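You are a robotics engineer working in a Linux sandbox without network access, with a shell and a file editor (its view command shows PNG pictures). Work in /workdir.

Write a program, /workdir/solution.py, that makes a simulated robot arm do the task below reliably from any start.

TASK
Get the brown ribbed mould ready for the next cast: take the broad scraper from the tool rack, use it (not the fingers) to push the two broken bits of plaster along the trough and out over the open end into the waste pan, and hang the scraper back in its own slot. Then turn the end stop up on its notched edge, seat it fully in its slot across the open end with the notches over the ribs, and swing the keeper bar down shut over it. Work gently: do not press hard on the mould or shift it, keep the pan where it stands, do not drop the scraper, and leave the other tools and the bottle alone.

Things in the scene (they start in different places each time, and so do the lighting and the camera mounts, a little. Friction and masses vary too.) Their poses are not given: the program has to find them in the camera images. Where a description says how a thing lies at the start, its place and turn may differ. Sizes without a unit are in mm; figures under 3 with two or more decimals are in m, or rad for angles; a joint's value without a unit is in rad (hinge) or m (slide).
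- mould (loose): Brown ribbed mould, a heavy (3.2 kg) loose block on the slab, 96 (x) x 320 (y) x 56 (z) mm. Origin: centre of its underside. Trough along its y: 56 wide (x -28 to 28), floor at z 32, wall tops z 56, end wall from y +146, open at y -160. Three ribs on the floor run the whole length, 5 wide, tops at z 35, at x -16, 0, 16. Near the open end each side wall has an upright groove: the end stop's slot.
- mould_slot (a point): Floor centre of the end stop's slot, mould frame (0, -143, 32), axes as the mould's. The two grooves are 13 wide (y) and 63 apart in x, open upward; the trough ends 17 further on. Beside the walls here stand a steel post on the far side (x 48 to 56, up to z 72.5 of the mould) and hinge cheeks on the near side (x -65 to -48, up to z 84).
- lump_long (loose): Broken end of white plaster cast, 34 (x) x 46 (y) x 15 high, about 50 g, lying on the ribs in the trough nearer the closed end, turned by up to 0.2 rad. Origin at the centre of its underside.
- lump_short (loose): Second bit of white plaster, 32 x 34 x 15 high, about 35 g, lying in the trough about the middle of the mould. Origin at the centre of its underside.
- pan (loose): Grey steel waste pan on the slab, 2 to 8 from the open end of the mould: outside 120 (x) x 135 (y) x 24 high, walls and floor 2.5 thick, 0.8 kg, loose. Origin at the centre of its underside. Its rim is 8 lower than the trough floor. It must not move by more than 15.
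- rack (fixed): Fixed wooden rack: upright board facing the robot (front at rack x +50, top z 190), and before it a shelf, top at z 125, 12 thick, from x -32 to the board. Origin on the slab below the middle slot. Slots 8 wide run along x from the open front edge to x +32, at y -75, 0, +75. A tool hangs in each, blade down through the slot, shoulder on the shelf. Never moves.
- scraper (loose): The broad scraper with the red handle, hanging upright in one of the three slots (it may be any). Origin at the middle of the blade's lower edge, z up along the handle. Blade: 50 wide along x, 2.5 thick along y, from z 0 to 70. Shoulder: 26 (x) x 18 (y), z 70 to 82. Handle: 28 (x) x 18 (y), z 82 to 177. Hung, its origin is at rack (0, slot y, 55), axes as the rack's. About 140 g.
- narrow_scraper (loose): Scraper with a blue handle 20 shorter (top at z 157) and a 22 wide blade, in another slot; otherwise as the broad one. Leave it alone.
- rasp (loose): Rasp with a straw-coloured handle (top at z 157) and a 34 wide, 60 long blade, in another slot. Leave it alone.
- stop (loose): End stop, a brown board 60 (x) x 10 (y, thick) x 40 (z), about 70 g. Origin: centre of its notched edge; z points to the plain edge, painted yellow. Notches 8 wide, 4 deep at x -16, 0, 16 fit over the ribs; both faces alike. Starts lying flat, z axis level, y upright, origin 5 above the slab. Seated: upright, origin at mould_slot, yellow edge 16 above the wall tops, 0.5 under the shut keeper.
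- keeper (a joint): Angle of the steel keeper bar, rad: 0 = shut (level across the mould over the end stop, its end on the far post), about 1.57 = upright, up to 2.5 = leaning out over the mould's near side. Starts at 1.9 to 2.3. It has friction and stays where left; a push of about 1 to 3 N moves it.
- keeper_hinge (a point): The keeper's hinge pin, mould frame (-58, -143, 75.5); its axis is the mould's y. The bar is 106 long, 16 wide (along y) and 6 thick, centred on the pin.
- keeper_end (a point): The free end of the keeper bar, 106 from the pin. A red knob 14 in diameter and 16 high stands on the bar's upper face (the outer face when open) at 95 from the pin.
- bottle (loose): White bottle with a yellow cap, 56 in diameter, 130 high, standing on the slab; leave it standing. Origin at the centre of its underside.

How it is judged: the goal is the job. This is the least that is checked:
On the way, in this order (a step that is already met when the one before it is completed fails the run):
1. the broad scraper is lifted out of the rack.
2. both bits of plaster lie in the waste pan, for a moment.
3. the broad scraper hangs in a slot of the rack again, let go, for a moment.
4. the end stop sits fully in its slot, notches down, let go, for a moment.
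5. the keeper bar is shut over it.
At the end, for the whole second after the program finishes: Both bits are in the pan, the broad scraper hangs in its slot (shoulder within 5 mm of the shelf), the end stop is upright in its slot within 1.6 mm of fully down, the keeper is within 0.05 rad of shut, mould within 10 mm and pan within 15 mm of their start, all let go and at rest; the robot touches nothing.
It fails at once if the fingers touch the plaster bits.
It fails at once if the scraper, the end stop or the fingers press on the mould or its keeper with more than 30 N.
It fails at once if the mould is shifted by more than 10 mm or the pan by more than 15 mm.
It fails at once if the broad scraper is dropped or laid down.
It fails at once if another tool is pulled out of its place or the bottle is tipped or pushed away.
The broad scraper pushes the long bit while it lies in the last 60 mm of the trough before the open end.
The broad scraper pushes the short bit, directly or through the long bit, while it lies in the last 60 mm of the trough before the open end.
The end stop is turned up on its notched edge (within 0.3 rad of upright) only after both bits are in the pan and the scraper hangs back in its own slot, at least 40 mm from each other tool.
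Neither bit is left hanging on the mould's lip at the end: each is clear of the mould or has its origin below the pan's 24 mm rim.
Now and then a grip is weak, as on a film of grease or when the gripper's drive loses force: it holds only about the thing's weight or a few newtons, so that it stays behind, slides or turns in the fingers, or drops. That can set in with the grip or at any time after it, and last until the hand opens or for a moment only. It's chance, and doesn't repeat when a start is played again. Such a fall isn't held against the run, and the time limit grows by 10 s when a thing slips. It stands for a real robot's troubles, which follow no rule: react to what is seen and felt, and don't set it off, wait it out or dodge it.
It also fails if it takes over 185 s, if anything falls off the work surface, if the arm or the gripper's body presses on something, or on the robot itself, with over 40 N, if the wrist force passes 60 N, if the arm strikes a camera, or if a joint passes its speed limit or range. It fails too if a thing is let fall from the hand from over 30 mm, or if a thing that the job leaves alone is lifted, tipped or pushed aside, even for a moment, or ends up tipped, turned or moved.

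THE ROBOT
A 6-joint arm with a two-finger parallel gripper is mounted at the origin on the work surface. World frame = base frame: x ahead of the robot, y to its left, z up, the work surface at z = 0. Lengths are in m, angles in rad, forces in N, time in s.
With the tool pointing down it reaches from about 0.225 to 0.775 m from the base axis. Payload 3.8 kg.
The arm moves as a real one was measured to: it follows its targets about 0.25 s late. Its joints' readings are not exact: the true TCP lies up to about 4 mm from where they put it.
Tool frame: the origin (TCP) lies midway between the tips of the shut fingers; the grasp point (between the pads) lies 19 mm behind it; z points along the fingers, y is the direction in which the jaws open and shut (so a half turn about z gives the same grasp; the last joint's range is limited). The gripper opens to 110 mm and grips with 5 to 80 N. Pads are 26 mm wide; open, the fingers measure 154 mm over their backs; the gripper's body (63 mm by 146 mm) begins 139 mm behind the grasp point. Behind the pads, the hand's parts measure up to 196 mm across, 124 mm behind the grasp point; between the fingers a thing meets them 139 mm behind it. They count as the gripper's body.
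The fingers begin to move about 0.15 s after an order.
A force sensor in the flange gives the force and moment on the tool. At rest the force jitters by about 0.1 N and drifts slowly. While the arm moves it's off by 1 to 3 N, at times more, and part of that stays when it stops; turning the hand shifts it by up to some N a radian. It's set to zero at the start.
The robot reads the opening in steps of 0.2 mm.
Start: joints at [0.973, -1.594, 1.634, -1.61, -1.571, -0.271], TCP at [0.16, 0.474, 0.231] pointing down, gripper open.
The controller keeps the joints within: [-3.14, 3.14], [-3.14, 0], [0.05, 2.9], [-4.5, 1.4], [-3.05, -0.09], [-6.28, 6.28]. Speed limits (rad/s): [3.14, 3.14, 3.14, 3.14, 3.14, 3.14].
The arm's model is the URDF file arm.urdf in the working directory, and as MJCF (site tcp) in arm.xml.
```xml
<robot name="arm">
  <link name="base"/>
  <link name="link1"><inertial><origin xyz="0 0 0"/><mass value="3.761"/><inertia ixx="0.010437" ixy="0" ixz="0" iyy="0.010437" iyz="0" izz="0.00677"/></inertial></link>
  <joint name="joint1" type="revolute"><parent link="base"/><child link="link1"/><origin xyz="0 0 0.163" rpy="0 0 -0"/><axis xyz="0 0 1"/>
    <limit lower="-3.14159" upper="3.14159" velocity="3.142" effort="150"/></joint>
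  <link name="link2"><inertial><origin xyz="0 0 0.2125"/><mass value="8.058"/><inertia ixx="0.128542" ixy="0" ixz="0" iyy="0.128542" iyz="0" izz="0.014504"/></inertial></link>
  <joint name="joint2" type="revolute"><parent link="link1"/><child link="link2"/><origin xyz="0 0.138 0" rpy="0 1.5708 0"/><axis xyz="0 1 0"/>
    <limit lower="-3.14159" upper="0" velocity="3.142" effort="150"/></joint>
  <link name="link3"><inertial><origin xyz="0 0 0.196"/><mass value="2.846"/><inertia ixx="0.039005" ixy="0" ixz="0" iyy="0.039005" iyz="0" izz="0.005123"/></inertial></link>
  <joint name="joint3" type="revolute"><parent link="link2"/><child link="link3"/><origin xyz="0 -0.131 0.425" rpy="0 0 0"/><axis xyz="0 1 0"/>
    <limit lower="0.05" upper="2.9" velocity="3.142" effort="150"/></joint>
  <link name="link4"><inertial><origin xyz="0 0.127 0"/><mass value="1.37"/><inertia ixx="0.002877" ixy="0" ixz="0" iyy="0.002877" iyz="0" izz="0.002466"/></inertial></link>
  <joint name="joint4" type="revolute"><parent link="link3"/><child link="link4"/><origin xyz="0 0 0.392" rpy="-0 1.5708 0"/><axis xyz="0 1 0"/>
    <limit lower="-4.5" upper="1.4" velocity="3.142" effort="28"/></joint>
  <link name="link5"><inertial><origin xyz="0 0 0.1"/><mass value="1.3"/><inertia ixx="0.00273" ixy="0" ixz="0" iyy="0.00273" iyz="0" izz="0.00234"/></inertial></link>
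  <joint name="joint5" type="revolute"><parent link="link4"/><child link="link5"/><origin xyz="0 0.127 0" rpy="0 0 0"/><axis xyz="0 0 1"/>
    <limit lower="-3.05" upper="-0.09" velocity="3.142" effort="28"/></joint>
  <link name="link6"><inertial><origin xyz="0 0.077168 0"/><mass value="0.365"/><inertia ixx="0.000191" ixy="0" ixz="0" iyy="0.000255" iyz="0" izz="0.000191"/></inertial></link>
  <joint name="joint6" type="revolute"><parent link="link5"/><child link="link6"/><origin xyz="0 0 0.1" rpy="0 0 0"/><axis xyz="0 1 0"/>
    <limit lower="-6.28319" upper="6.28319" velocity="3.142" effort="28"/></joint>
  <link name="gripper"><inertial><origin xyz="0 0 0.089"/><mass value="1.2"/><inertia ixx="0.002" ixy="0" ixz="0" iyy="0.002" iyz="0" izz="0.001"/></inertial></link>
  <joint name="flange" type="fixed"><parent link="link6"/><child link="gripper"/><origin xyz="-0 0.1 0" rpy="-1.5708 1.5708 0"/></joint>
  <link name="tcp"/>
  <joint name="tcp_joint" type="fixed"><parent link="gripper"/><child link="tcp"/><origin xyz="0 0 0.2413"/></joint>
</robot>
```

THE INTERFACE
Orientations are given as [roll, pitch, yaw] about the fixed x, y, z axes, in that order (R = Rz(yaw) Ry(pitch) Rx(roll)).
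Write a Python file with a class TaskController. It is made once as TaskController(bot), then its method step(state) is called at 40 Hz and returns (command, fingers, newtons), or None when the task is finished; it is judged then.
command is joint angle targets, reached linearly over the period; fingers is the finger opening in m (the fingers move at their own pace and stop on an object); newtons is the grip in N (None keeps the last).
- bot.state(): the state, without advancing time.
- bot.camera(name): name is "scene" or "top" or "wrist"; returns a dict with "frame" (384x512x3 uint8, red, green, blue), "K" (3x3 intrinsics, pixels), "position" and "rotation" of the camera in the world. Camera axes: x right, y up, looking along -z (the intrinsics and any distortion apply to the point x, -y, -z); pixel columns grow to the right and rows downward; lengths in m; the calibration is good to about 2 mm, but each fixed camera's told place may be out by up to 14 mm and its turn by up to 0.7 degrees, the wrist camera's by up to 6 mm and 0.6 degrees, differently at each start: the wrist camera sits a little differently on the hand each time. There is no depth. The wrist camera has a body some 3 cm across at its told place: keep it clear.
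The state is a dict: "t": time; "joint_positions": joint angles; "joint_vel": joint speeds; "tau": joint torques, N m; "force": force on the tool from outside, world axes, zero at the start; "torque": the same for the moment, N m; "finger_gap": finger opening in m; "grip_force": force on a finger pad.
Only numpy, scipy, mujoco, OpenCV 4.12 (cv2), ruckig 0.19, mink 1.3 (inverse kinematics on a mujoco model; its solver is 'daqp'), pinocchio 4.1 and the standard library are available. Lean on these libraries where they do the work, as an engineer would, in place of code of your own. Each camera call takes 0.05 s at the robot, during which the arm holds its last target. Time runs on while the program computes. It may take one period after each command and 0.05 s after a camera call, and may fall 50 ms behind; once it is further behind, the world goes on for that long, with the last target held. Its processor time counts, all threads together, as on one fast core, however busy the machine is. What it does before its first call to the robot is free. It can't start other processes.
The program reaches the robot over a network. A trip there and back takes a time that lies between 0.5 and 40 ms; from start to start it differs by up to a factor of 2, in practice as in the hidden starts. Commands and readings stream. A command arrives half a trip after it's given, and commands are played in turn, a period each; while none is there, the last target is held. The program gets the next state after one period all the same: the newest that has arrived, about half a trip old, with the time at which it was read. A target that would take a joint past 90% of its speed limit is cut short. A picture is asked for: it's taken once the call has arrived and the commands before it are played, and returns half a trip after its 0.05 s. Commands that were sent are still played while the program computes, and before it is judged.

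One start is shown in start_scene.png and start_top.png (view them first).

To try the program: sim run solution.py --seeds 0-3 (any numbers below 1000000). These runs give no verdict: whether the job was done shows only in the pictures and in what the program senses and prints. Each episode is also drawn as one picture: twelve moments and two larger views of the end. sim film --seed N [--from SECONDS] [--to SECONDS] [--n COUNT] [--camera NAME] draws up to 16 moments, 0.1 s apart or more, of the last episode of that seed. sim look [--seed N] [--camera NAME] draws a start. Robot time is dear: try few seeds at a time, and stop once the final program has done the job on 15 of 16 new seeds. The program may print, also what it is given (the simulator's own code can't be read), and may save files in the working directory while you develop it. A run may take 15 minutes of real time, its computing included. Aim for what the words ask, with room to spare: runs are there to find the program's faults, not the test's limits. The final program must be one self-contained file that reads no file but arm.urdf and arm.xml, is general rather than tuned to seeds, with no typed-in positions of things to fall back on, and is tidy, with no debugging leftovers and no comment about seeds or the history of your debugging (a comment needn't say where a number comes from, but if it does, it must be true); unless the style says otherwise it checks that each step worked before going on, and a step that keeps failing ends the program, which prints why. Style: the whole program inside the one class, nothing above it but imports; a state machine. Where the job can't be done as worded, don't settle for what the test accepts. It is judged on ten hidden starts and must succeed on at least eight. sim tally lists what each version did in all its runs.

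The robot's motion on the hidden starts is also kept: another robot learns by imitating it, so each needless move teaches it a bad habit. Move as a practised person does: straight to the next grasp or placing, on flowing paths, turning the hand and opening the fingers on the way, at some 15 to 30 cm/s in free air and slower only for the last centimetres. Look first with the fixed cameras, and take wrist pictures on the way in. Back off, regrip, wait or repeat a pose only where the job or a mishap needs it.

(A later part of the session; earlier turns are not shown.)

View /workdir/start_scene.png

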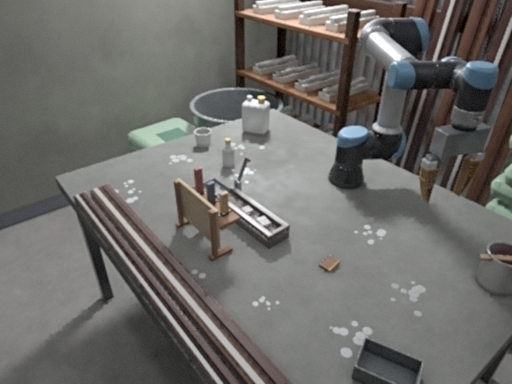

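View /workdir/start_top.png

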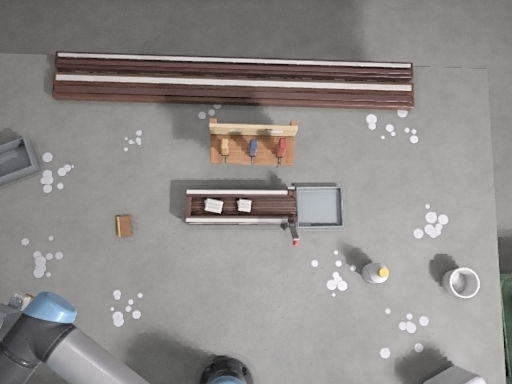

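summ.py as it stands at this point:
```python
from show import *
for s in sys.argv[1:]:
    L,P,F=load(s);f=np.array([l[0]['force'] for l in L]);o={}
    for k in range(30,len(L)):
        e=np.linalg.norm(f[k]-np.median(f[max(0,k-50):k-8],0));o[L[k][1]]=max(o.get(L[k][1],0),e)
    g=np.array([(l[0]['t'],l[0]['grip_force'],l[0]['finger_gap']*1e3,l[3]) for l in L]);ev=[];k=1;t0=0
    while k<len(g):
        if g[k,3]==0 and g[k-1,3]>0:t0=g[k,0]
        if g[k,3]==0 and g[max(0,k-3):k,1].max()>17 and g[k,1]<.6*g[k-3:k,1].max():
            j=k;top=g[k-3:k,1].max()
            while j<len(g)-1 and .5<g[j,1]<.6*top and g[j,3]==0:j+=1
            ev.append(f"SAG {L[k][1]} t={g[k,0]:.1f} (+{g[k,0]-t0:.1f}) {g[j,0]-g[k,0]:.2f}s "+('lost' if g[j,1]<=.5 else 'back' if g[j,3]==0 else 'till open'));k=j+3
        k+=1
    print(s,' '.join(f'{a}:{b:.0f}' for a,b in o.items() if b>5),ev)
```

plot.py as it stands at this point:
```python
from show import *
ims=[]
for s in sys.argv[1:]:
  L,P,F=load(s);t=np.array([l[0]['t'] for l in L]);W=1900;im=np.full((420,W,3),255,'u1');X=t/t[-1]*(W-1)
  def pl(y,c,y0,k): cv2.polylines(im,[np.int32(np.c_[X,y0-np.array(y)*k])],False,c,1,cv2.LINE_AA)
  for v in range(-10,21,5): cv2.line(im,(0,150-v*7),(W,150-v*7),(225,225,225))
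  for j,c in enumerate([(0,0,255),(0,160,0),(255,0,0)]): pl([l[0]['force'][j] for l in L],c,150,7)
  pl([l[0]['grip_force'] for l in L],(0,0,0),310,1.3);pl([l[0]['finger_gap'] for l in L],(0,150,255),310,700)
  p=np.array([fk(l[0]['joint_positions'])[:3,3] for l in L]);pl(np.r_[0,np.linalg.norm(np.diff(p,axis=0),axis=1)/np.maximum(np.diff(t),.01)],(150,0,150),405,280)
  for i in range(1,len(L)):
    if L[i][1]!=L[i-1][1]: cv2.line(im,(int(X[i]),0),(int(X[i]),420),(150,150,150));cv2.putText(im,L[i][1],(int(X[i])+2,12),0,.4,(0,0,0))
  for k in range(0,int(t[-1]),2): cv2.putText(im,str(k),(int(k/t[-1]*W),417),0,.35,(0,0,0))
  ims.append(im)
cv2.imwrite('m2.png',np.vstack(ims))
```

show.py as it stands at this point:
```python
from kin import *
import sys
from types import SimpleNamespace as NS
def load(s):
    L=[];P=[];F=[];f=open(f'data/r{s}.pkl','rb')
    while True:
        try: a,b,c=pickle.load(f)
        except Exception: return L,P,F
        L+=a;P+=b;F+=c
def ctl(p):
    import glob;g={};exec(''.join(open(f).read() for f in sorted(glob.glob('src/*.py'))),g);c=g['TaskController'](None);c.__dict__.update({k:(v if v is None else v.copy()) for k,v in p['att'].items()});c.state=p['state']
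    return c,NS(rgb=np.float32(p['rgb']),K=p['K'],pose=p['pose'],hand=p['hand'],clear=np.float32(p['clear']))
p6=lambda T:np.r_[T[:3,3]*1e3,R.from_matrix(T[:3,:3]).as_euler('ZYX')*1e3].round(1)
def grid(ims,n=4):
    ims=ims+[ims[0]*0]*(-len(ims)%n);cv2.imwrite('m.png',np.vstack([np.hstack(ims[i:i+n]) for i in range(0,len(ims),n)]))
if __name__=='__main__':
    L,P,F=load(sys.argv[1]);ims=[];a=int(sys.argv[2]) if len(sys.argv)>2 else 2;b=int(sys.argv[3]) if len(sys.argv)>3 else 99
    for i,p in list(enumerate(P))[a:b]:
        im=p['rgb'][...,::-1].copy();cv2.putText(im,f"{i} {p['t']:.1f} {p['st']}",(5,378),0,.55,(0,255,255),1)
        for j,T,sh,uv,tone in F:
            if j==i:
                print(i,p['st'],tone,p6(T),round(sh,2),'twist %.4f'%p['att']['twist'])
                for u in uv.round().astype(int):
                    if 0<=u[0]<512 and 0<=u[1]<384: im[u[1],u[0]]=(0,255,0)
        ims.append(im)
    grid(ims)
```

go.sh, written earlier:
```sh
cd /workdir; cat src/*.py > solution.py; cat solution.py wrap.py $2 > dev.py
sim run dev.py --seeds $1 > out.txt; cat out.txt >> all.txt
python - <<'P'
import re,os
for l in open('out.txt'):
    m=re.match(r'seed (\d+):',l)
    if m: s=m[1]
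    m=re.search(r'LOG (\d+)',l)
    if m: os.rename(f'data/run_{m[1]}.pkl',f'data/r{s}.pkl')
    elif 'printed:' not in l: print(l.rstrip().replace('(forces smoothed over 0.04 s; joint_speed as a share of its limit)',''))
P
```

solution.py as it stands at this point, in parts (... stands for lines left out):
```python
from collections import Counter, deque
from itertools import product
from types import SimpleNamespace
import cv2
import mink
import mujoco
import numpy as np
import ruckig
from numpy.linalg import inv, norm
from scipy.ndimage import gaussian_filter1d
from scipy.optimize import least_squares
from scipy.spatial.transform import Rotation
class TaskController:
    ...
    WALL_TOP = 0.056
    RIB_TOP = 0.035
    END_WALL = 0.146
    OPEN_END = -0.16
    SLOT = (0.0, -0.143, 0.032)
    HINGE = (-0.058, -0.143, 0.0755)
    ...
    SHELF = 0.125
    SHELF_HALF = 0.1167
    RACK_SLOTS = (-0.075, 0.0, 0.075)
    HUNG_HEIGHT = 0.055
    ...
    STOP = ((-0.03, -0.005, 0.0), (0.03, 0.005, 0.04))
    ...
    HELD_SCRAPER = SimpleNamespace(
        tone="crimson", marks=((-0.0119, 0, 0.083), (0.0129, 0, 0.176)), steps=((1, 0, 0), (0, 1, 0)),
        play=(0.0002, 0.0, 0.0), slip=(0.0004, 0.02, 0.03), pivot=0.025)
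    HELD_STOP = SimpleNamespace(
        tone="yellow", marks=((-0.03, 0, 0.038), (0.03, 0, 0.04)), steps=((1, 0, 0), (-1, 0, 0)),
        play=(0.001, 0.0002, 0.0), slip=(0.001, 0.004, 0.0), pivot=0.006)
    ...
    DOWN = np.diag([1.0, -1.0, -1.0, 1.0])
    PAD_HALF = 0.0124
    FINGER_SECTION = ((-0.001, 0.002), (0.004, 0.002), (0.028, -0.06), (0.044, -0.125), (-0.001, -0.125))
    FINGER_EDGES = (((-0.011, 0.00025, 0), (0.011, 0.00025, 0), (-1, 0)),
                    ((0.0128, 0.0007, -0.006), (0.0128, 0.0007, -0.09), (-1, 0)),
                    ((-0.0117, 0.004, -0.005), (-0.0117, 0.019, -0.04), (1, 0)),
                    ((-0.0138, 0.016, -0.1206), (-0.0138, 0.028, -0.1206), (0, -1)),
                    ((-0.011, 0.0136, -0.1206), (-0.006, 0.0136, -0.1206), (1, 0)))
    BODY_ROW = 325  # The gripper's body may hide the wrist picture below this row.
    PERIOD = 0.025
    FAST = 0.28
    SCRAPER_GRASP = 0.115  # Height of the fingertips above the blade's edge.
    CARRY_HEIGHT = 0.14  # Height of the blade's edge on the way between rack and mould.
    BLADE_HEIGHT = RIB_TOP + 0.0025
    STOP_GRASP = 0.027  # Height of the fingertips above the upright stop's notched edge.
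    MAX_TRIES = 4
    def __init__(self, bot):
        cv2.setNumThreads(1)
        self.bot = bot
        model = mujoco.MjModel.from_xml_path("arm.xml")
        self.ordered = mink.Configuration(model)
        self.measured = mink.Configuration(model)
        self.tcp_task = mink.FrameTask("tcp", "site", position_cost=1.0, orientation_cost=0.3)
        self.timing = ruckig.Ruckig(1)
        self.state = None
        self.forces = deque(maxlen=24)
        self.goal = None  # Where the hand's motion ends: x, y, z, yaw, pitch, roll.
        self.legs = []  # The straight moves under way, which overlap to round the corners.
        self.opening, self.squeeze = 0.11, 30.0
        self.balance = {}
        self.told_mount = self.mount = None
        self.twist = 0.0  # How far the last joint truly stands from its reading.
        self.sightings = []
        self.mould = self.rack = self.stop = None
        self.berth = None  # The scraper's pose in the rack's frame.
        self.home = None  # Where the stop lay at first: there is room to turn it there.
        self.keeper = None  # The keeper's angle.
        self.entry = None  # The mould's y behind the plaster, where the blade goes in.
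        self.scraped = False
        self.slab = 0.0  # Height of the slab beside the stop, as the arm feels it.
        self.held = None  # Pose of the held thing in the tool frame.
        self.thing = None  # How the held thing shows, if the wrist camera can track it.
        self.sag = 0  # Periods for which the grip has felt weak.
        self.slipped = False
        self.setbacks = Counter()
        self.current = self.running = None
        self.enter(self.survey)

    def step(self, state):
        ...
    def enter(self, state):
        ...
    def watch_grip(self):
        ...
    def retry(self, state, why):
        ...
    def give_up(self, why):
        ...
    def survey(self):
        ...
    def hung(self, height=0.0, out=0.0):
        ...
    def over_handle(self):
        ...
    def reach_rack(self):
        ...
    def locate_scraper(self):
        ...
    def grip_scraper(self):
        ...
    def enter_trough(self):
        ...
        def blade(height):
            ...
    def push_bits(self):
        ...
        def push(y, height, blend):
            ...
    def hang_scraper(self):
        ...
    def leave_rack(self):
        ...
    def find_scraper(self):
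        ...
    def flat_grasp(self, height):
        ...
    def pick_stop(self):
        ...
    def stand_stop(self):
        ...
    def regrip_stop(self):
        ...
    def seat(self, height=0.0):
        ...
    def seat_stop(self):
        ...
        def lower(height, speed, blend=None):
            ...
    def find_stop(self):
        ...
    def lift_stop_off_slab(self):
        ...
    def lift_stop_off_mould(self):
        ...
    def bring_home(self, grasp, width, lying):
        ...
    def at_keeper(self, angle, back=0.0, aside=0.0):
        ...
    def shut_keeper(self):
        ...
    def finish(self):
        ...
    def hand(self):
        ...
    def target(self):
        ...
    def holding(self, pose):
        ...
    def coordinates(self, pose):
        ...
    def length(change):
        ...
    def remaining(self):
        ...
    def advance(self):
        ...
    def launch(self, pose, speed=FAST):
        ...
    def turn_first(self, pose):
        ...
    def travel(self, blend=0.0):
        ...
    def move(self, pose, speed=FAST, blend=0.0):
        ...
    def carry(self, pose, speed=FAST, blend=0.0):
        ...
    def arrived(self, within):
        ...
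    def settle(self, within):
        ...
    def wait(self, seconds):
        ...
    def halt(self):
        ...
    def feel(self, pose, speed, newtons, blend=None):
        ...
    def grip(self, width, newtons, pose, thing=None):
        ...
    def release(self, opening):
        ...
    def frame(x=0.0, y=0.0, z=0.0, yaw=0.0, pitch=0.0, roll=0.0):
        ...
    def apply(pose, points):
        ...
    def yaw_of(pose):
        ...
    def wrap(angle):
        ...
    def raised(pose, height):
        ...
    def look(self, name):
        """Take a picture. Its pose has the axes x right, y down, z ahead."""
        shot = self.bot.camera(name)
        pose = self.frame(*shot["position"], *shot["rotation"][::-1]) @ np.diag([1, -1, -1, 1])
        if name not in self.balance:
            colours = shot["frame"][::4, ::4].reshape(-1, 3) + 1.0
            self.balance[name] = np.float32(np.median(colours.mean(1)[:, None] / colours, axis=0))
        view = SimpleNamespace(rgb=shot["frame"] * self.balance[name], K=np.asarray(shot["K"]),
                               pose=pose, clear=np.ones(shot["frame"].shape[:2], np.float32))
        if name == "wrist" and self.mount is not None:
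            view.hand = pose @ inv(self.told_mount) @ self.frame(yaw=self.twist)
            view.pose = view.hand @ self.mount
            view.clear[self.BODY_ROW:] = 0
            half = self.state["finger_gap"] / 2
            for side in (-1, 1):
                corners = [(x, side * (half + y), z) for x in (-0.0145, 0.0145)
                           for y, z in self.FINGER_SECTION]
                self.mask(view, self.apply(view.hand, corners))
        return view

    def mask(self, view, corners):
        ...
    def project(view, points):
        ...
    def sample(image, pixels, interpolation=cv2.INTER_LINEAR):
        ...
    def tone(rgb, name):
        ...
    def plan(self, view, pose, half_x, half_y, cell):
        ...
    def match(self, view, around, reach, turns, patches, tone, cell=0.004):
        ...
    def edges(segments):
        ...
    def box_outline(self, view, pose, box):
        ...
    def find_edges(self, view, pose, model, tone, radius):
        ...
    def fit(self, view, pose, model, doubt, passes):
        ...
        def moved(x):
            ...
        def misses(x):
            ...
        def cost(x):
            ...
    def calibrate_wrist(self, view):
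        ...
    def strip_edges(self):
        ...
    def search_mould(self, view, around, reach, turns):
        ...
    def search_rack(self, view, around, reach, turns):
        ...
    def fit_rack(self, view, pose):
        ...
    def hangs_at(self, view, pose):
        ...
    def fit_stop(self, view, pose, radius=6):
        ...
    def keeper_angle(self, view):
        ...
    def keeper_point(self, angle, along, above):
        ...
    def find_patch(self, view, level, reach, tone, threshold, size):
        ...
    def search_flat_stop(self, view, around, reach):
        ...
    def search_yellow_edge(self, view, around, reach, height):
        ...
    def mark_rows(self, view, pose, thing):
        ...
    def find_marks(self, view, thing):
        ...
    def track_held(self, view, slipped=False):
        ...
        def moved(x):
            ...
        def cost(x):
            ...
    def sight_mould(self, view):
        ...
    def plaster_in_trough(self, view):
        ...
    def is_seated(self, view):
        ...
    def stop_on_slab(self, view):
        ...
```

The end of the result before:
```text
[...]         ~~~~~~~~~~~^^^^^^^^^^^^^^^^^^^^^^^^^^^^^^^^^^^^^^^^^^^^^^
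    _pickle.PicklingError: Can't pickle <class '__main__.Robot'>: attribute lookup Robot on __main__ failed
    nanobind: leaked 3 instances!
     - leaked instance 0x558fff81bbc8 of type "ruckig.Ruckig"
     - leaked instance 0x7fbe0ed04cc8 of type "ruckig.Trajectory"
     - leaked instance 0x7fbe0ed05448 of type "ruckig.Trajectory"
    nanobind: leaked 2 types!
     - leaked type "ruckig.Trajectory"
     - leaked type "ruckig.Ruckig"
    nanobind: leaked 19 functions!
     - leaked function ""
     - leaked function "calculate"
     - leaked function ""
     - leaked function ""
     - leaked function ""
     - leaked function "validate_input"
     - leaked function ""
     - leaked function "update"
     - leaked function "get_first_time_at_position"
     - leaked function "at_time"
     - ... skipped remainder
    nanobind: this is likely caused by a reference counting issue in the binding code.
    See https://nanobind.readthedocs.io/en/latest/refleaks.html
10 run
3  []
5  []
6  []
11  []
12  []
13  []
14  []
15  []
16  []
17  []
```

```bash
cd /workdir; sed -i "s/'hung',//" wrap.py; sed -i "s/elif 'printed:' not in l:/elif not re.search('printed:|leaked|nanobind|skipped rem|drawn, pic',l):/" go.sh; bash go.sh 3,5,6,11; python summ.py 3 5 6 11; python plot.py 3 5 6 11
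```

View /workdir/m2.png

```text
seed 3: ran (54.38 s)
  peaks : {'wrist_N': 12.14, 'joint_speed': 0.69}
    32.3 s: the end stop is not in its slot; trying again
    40.6 s: the keeper is not shut; trying again
    44.8 s: the keeper is not shut; trying again
    48.9 s: the keeper is not shut; trying again
    53.0 s: giving up: the keeper is not shut
seed 5: ran (54.34 s)
  peaks : {'wrist_N': 9.03, 'joint_speed': 0.67}
    24.2 s: the end stop does not stand; trying again
    40.5 s: the keeper is not shut; trying again
    44.6 s: the keeper is not shut; trying again
    48.8 s: the keeper is not shut; trying again
    53.0 s: giving up: the keeper is not shut
seed 6: ran (50.39 s)
  peaks : {'wrist_N': 21.43, 'joint_speed': 0.65}
    36.5 s: the keeper is not shut; trying again
    40.7 s: the keeper is not shut; trying again
    44.9 s: the keeper is not shut; trying again
    49.1 s: giving up: the keeper is not shut
seed 11: ran (57.91 s)
  peaks : {'wrist_N': 10.13, 'joint_speed': 0.67}
    24.7 s: the end stop does not stand; trying again
    32.2 s: the end stop does not go down its slot; trying again
    35.8 s: the end stop is not in its slot; trying again
    43.3 s: the keeper is not shut; trying again
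    47.7 s: the keeper is not shut; trying again
    52.1 s: the keeper is not shut; trying again
    56.6 s: giving up: the keeper is not shut
4 run
3 hang_scraper:12 pick_stop:7 stand_stop:10 seat_stop:10 shut_keeper:6 finish:12 []
5 reach_rack:6 hang_scraper:11 pick_stop:7 stand_stop:9 find_stop:7 seat_stop:11 finish:8 ['SAG hang_scraper t=12.2 (+7.7) 0.18s back', 'SAG stand_stop t=20.8 (+0.4) 0.15s back']
6 reach_rack:7 hang_scraper:25 pick_stop:7 stand_stop:10 regrip_stop:5 seat_stop:10 shut_keeper:6 finish:12 []
11 hang_scraper:13 pick_stop:7 stand_stop:8 seat_stop:11 finish:6 ['SAG stand_stop t=21.4 (+0.4) 0.12s back']
```

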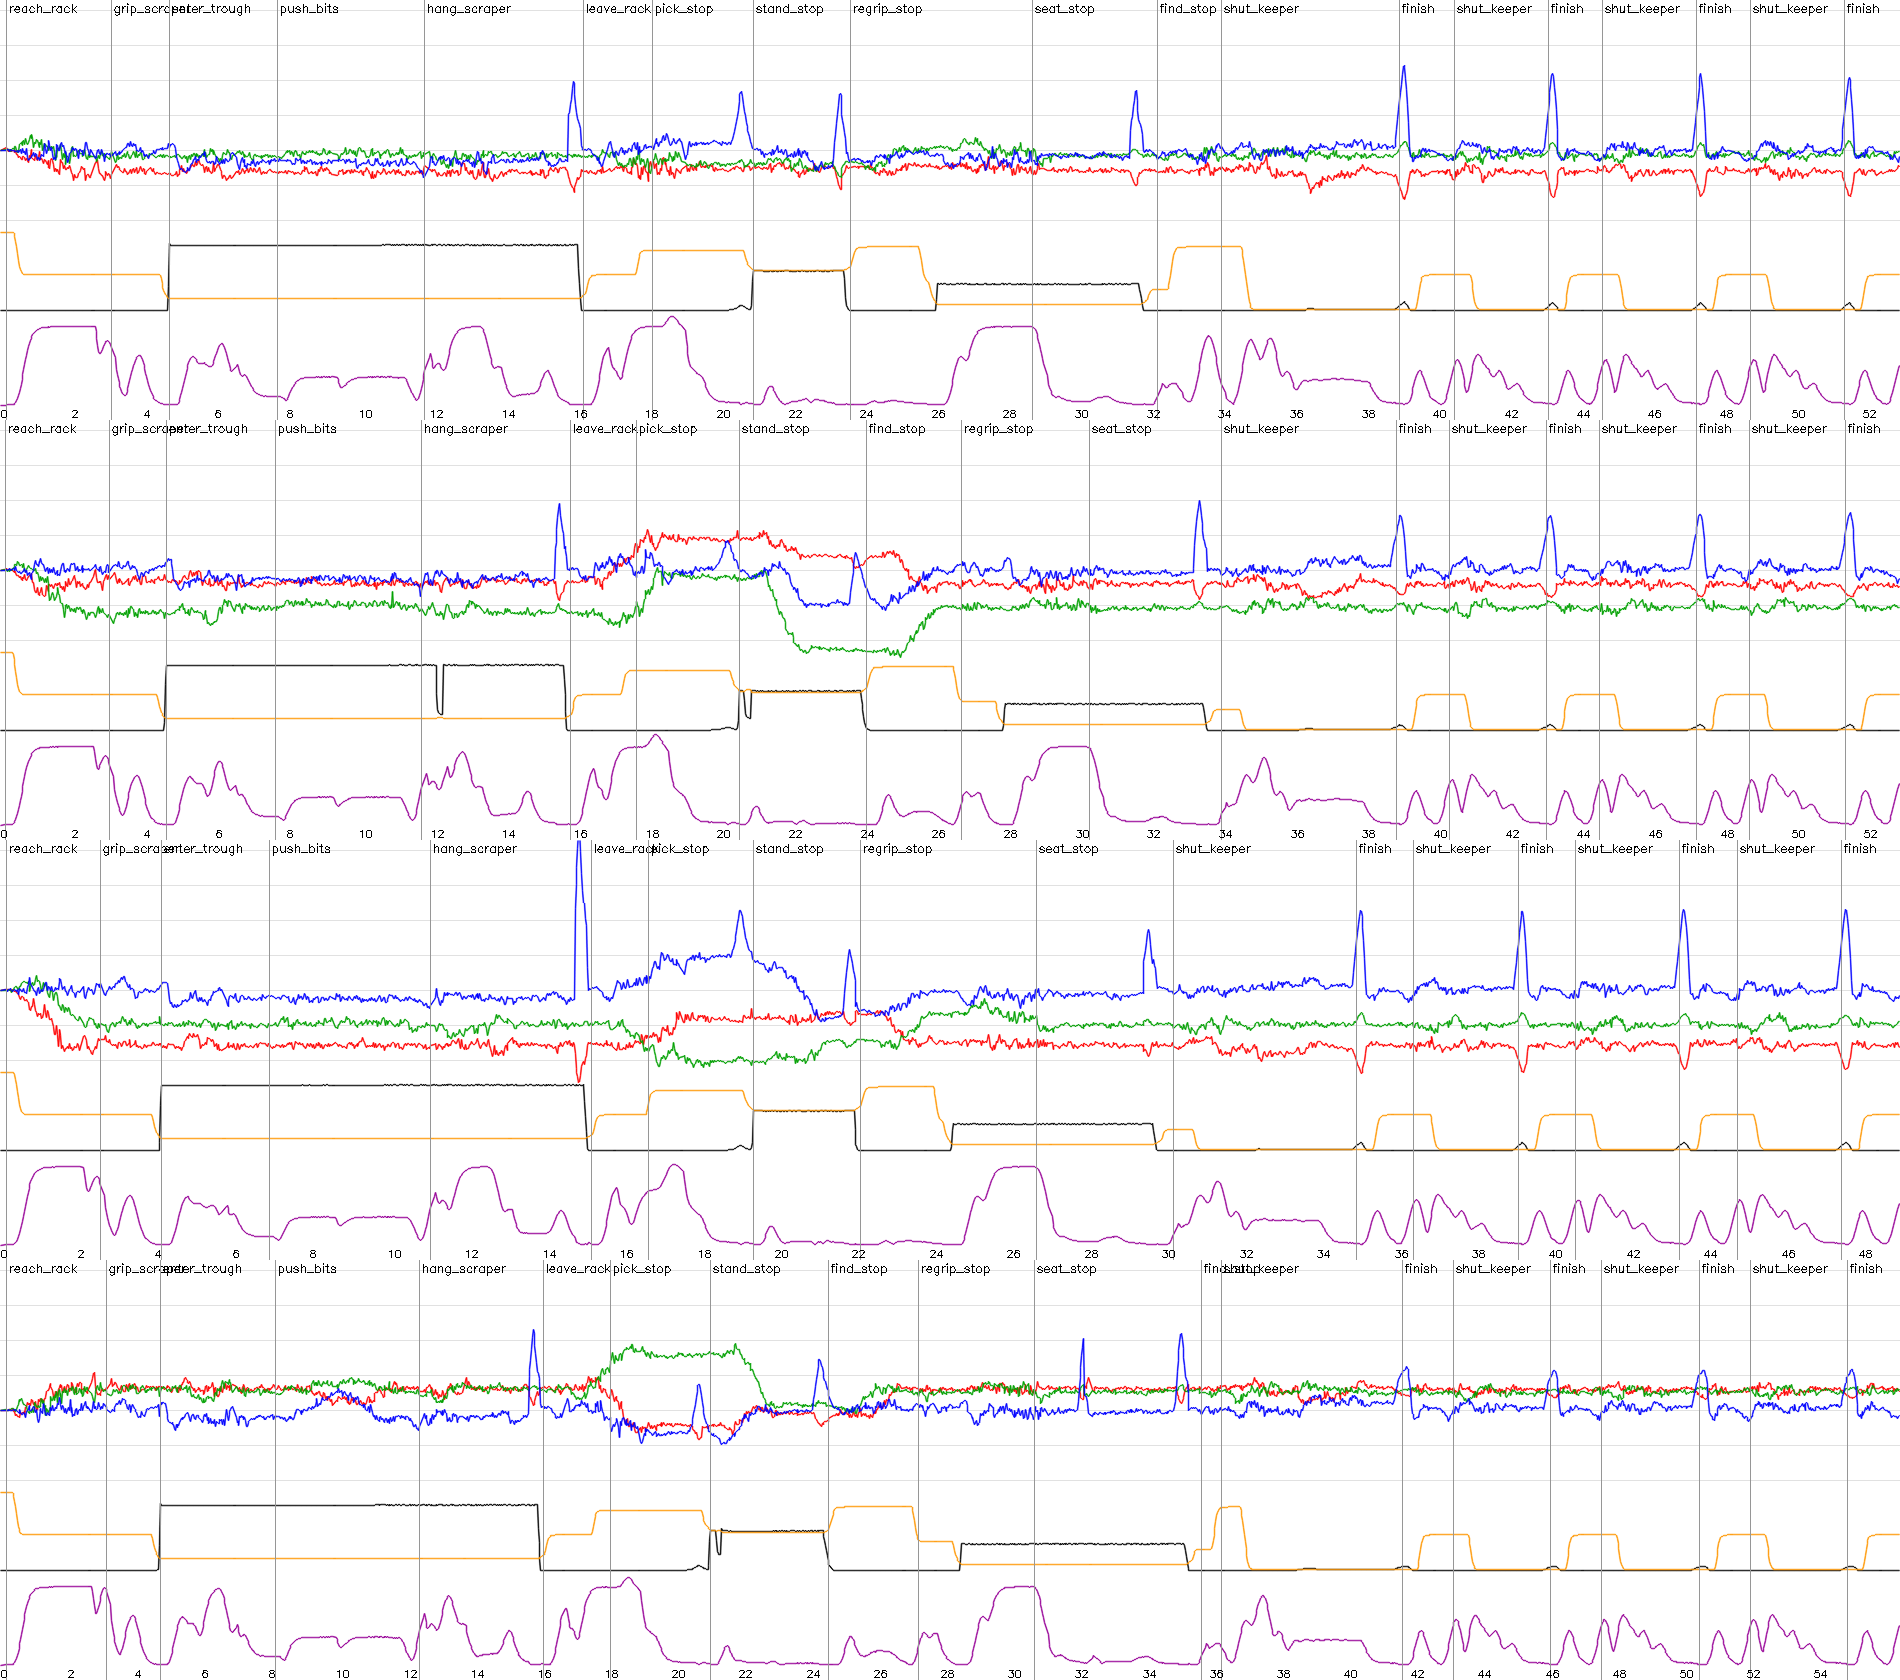

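```bash
cd /workdir; cat > t12.py <<'E'
from show import *
from numpy.linalg import inv
ims=[]
for s in (3,5,6,11):
    L,P,F=load(s);n=0
    for i,p in enumerate(P):
        c,v=ctl(p)
        if c.held is not None and p['st'] not in('stand_stop',):
            th=c.HELD_STOP if 'stop' in p['st'] else c.HELD_SCRAPER;r=c.find_marks(v,th);print(s,i,p['st'],p6(c.held@c.DOWN),None if r is None else (r-c.mark_rows(v,c.held,th)).round(1),[p6(T)[:4] for j,T,sh,uv,t in F if j==i][-1:],round(float(c.twist),4))
        if p['st'] in('stand_stop','seat_stop','finish') and n==0:
            if p['st']=='finish': n=1;k=[l for l in L if l[1]=='finish'][0];print('keeper',c.keeper_angle(v),fk(k[0]['joint_positions'])[2,3]-c.at_keeper(0)[2,3])
            z=2.4;im=cv2.resize(p['rgb'][130:290,180:340,::-1],None,fx=z,fy=z,interpolation=cv2.INTER_CUBIC);cv2.putText(im,f'{s}:{i}',(3,15),0,.5,(0,255,255))
            for j,T,sh,uv,tone in [f for f in F if f[0]==i][-1:]:
                for u in (((uv-[180,130])+.5)*z-.5).round().astype(int): cv2.circle(im,tuple(map(int,u)),1,(0,255,0),-1)
            ims.append(im)
grid(ims,5)
E
python t12.py
```

View /workdir/m.png

```text
3 4 enter_trough [ -0.   -0.  115.1  -0.   -0.    0.1] [1.2 0.9] [array([542.3, -73.9,  -0.2,  33.6])] 0.0104
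3 5 push_bits [  0.3  -0.  115.1  -0.   -0.    0.1] [0.8 1.3] [array([541.5, -73.4,  -0.1,  31.2])] 0.0131
3 6 push_bits [  0.5  -0.  115.1  -0.   -0.    0.1] [0.5 0.9] [array([541.4, -73.3,  -0.5,  28.3])] 0.0163
3 7 hang_scraper [  0.5  -0.  115.1  -0.   -0.    0.1] [0.5 0.9] [] 0.0167
3 12 seat_stop [ 0.  0. 27.  0.  0.  0.] [-0.8 -0.6] [array([541.4, -73.2,  -0.5,  28. ])] 0.0167
keeper 0.30137499065497536 -0.0005596225306056801
5 4 enter_trough [ -0.   -0.  115.1  -0.   -0.1   0.1] [0.  1.1] [array([ 533.1,  -34. ,    0. , -193.9])] 0.0091
5 5 push_bits [  0.2  -0.  115.1  -0.   -0.1   0.1] [-0.2  0.3] [array([ 532.5,  -34.1,   -0.3, -194.8])] 0.0101
5 6 push_bits [  0.2  -0.  115.1  -0.   -0.1   0.1] [-0.2  0.5] [array([ 532. ,  -33.8,   -0.7, -195.3])] 0.0124
5 7 hang_scraper [  0.2  -0.  115.1  -0.   -0.1   0.1] [-1.2 -1. ] [] 0.0143
5 8 hang_scraper [ -1.5  -0.  116.9  -0.  -11.5   0.1] [-0.2  0.1] [] 0.0143
5 14 seat_stop [-0.   0.  27.1  0.   0.   0. ] [-1.5 -1.2] [array([ 532.4,  -33.7,   -0.5, -198.3])] 0.0143
keeper 0.2956421435250675 -0.0010434312079509317
6 4 enter_trough [ -0.   -0.  115.1  -0.   -0.    0.1] [1.5 1.1] [array([505.8,  -7.7,  -0. ,  50.3])] 0.0125
6 5 push_bits [  0.3  -0.  115.1  -0.   -0.    0.1] [1.  0.4] [array([505.1,  -7.5,  -0.1,  47.9])] 0.0142
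6 6 push_bits [  0.5  -0.  115.1  -0.   -0.    0.1] [1.  0.8] [array([505.4,  -7.4,  -0.2,  44.3])] 0.0166
6 7 hang_scraper [  0.5  -0.  115.1  -0.   -0.    0.1] [0.8 3.8] [] 0.0163
6 12 seat_stop [ 0.  0. 27.  0.  0.  0.] [-2.5  0.2] [array([505. ,  -7.3,   0. ,  45.9])] 0.0163
keeper 0.3109692880868867 -0.0010901322568832583
11 4 enter_trough [  0.    0.  115.1  -0.    0.1  -0. ] [-0.2 -1.5] [array([ 541.3,   11.8,   -0.5, -129.5])] 0.0027
11 5 push_bits [ -0.2   0.  115.1  -0.    0.1  -0. ] [ 0.5 -0.4] [array([ 539.8,   10.3,    0.3, -124.4])] -0.001
11 6 push_bits [ -0.2   0.  115.1  -0.    0.1  -0. ] [-1.  -0.1] [array([ 537.1,   11.7,    1.7, -130.6])] 0.0028
11 7 hang_scraper [ -0.2   0.  115.1  -0.    0.1  -0. ] [-1.   0.4] [] 0.0158
11 13 seat_stop [-0.1  0.  27.1  0.   0.   0. ] [-0.2  0.2] [array([ 539.7,    9.5,   -0.9, -141.8])] 0.0158
11 14 seat_stop [-0.1  0.  27.1  0.   0.   0. ] [-0.5  1. ] [array([ 539.3,   11.5,    0.8, -141.3])] 0.0166
keeper 0.3026309256874405 -0.0022528204314542916
```

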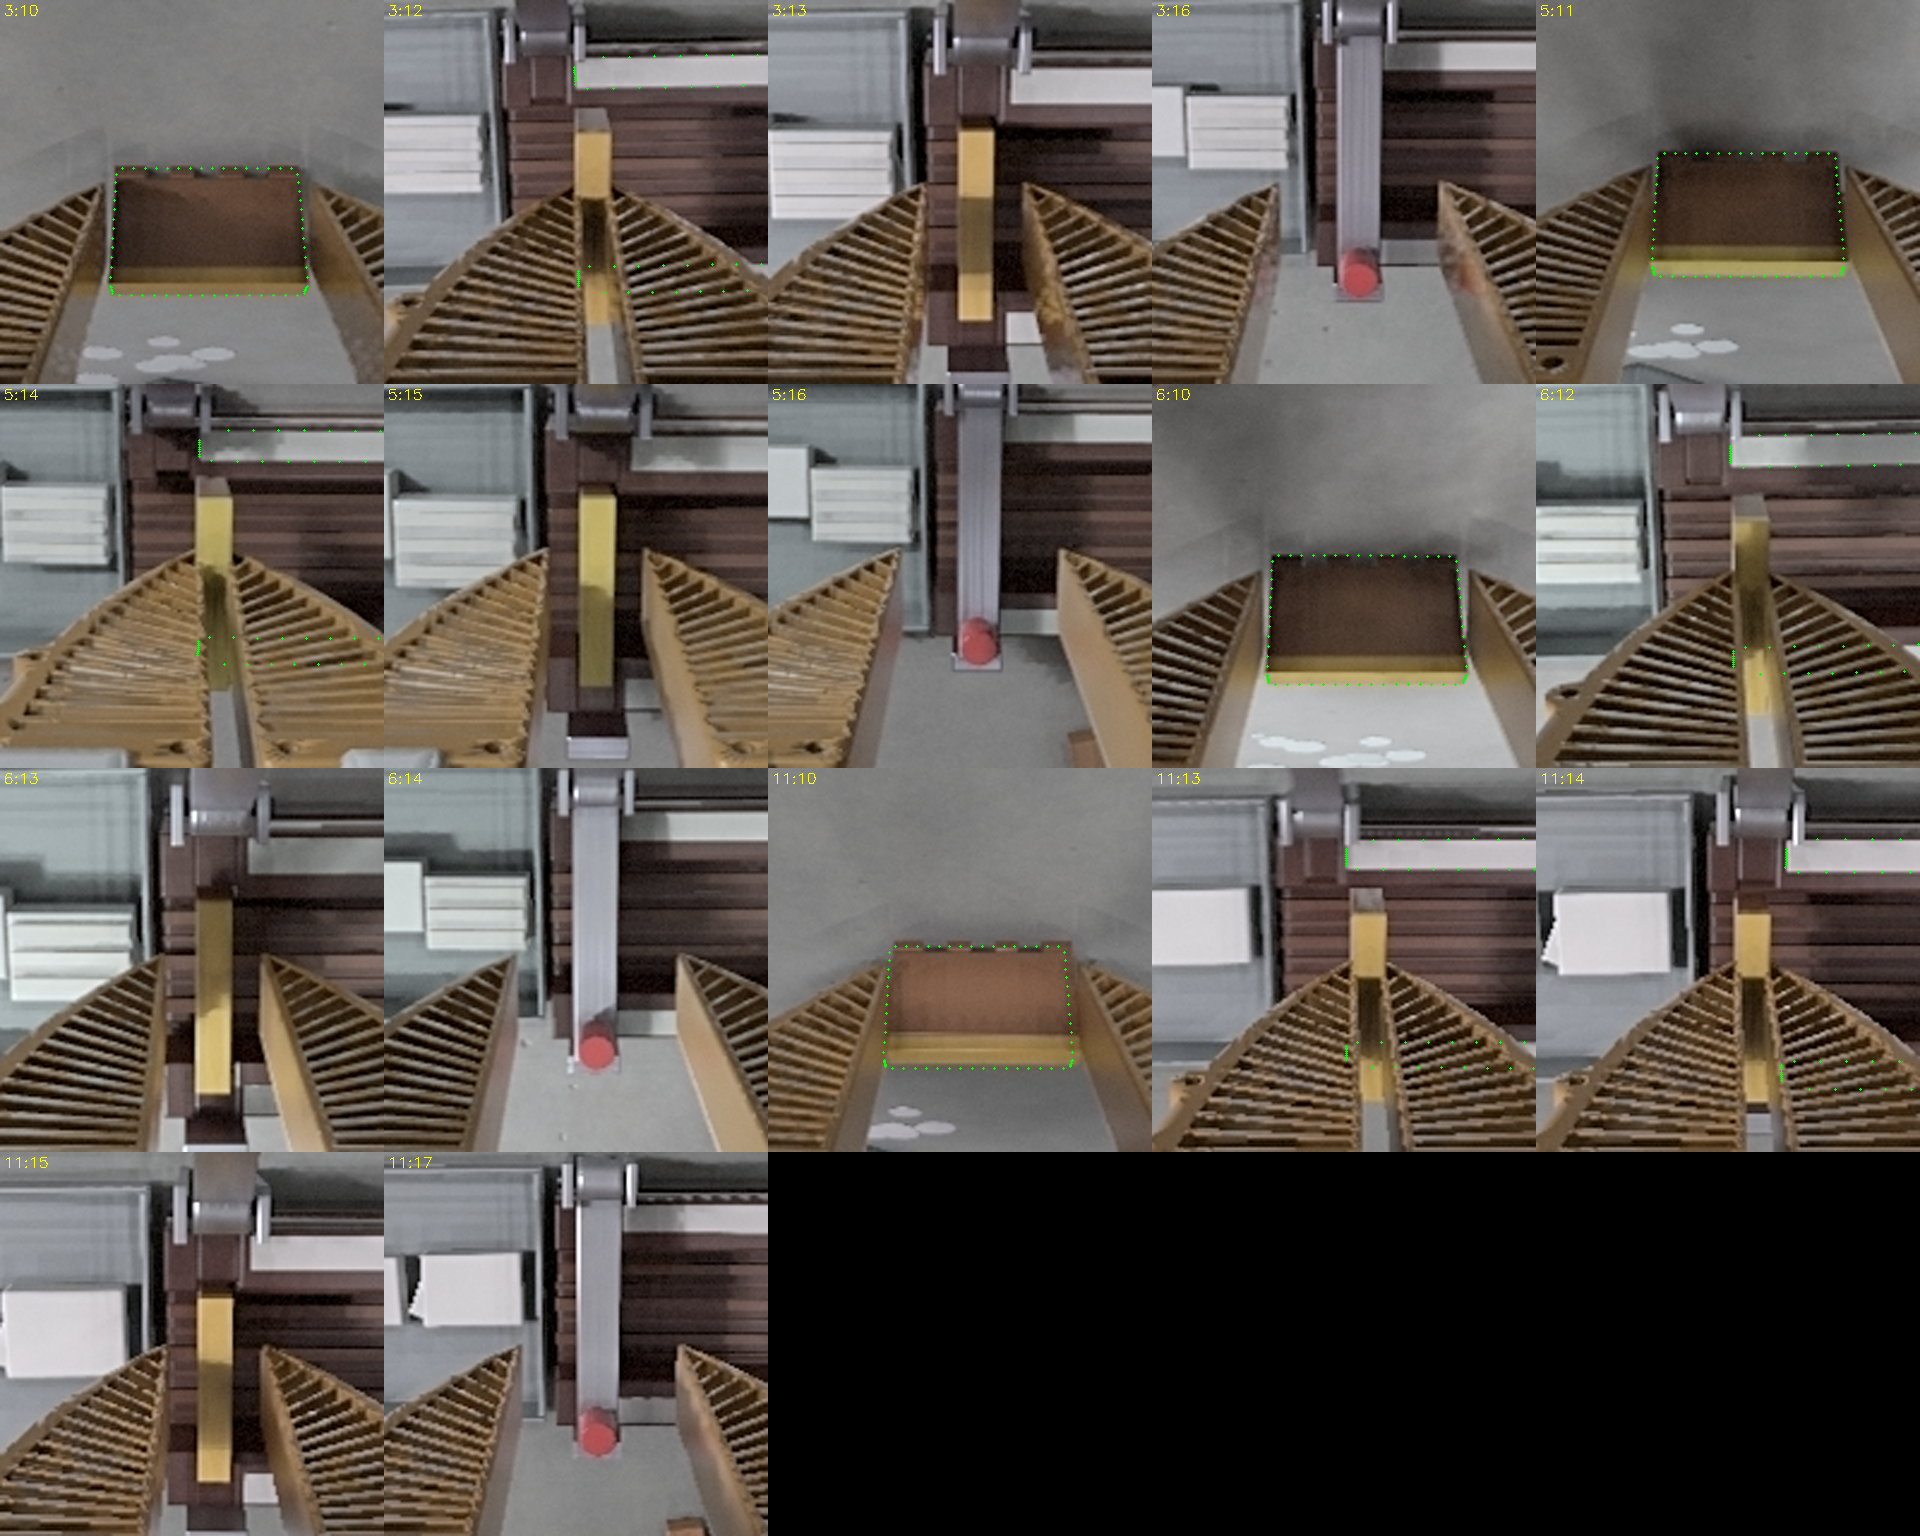

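```bash
cd /workdir; cat > t13.py <<'E'
from show import *
from numpy.linalg import inv
for s in sys.argv[1:]:
    L,P,F=load(s);print(s,p6(inv(P[2]['att']['told_mount'])@P[2]['att']['mount']),[round(f[2],2) for f in F if f[0]==0],np.diff([l[0]['t'] for l in L]).max())
    for i,p in enumerate(P):
        f=[f for f in F if f[0]==i and f[4]=='white']
        if i>1 and f:
            c,v=ctl(p);si,en=c.strip_edges();T,sh=c.fit(v,f[-1][1],c.edges(si+en),[.004,.004,.004,.02,.02,.02],[('white',2.5),('white',2)]);print(i,p['st'],p6(v.hand)[:3],p6(f[-1][1])[:4],round(f[-1][2],2),p6(T),round(sh,2),round(float(c.twist),4))
E
python t13.py 11 5; python show.py 11 0 8 >/dev/null
```

View /workdir/m.png

```text
11 [-1.3 -3.4 -3.7 -3.2 -6.8  1.5] [np.float64(0.61), np.float64(0.96)] 0.1917
2 reach_rack [521.4  58.9 255.5] [ 541.8    9.4    2.9 -129.5] 0.65 [ 542.1    9.5    3.3 -128.    -6.7   -2.2] 0.6 0.0
3 locate_scraper [616.6 -38.8 261.5] [ 541.3    7.9    2.2 -122.6] 0.65 [ 540.8    7.8    2.8 -121.9    9.6   -5.5] 0.65 0.0
4 enter_trough [559.9 136.3 239.1] [ 541.3   11.8   -0.5 -129.5] 0.95 [ 541.2   11.6   -1.  -130.7    2.8   -8.4] 0.95 0.0027
5 push_bits [542.6  16.2 152.2] [ 539.8   10.3    0.3 -124.4] 0.84 [ 539.6   10.3    0.4 -124.1    3.6    1.7] 0.84 -0.001
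6 push_bits [ 514.4 -187.9  171. ] [ 537.1   11.7    1.7 -130.6] 0.71 [ 537.7   10.9    0.8 -132.8   -8.4  -10.6] 0.72 0.0028
13 seat_stop [ 518.7 -114.5  106.3] [ 539.7    9.5   -0.9 -141.8] 0.61 [ 540.1    9.1   -1.5 -143.2   -6.3   -6.1] 0.61 0.0158
14 seat_stop [ 519.8 -132.1   81.8] [ 539.3   11.5    0.8 -141.3] 0.52 [ 539.7   11.7    0.5 -140.2   -4.9    3.5] 0.53 0.0166
5 [-2.1  5.5 -1.4 -4.   0.2  1.9] [np.float64(0.81), np.float64(0.85)] 0.1667
2 reach_rack [519.6  85.6 255.3] [ 534.1  -33.8    0.1 -184.7] 0.92 [ 534.2  -33.9    0.  -184.9   -1.8   -1.3] 0.92 0.0
3 locate_scraper [609.2  -6.5 261. ] [ 532.9  -35.1   -0.1 -184.7] 1.0 [ 533.6  -35.3   -0.1 -184.6  -13.7    0.3] 1.0 0.0
4 enter_trough [557.9  77.7 237.1] [ 533.1  -34.     0.  -193.9] 0.91 [ 533.2  -34.1   -0.1 -194.    -2.8   -0.8] 0.91 0.0091
5 push_bits [533.9 -28.7 152.5] [ 532.5  -34.1   -0.3 -194.8] 0.81 [ 532.5  -34.1   -0.3 -195.4   -0.9   -3.1] 0.81 0.0101
6 push_bits [ 493.2 -230.   170.4] [ 532.   -33.8   -0.7 -195.3] 0.69 [ 532.3  -34.    -1.1 -195.8   -4.1   -2.4] 0.69 0.0124
14 seat_stop [ 504.7 -159.5  104. ] [ 532.4  -33.7   -0.5 -198.3] 0.6 [ 532.9  -33.2   -1.1 -196.5   -6.     9. ] 0.6 0.0143
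```

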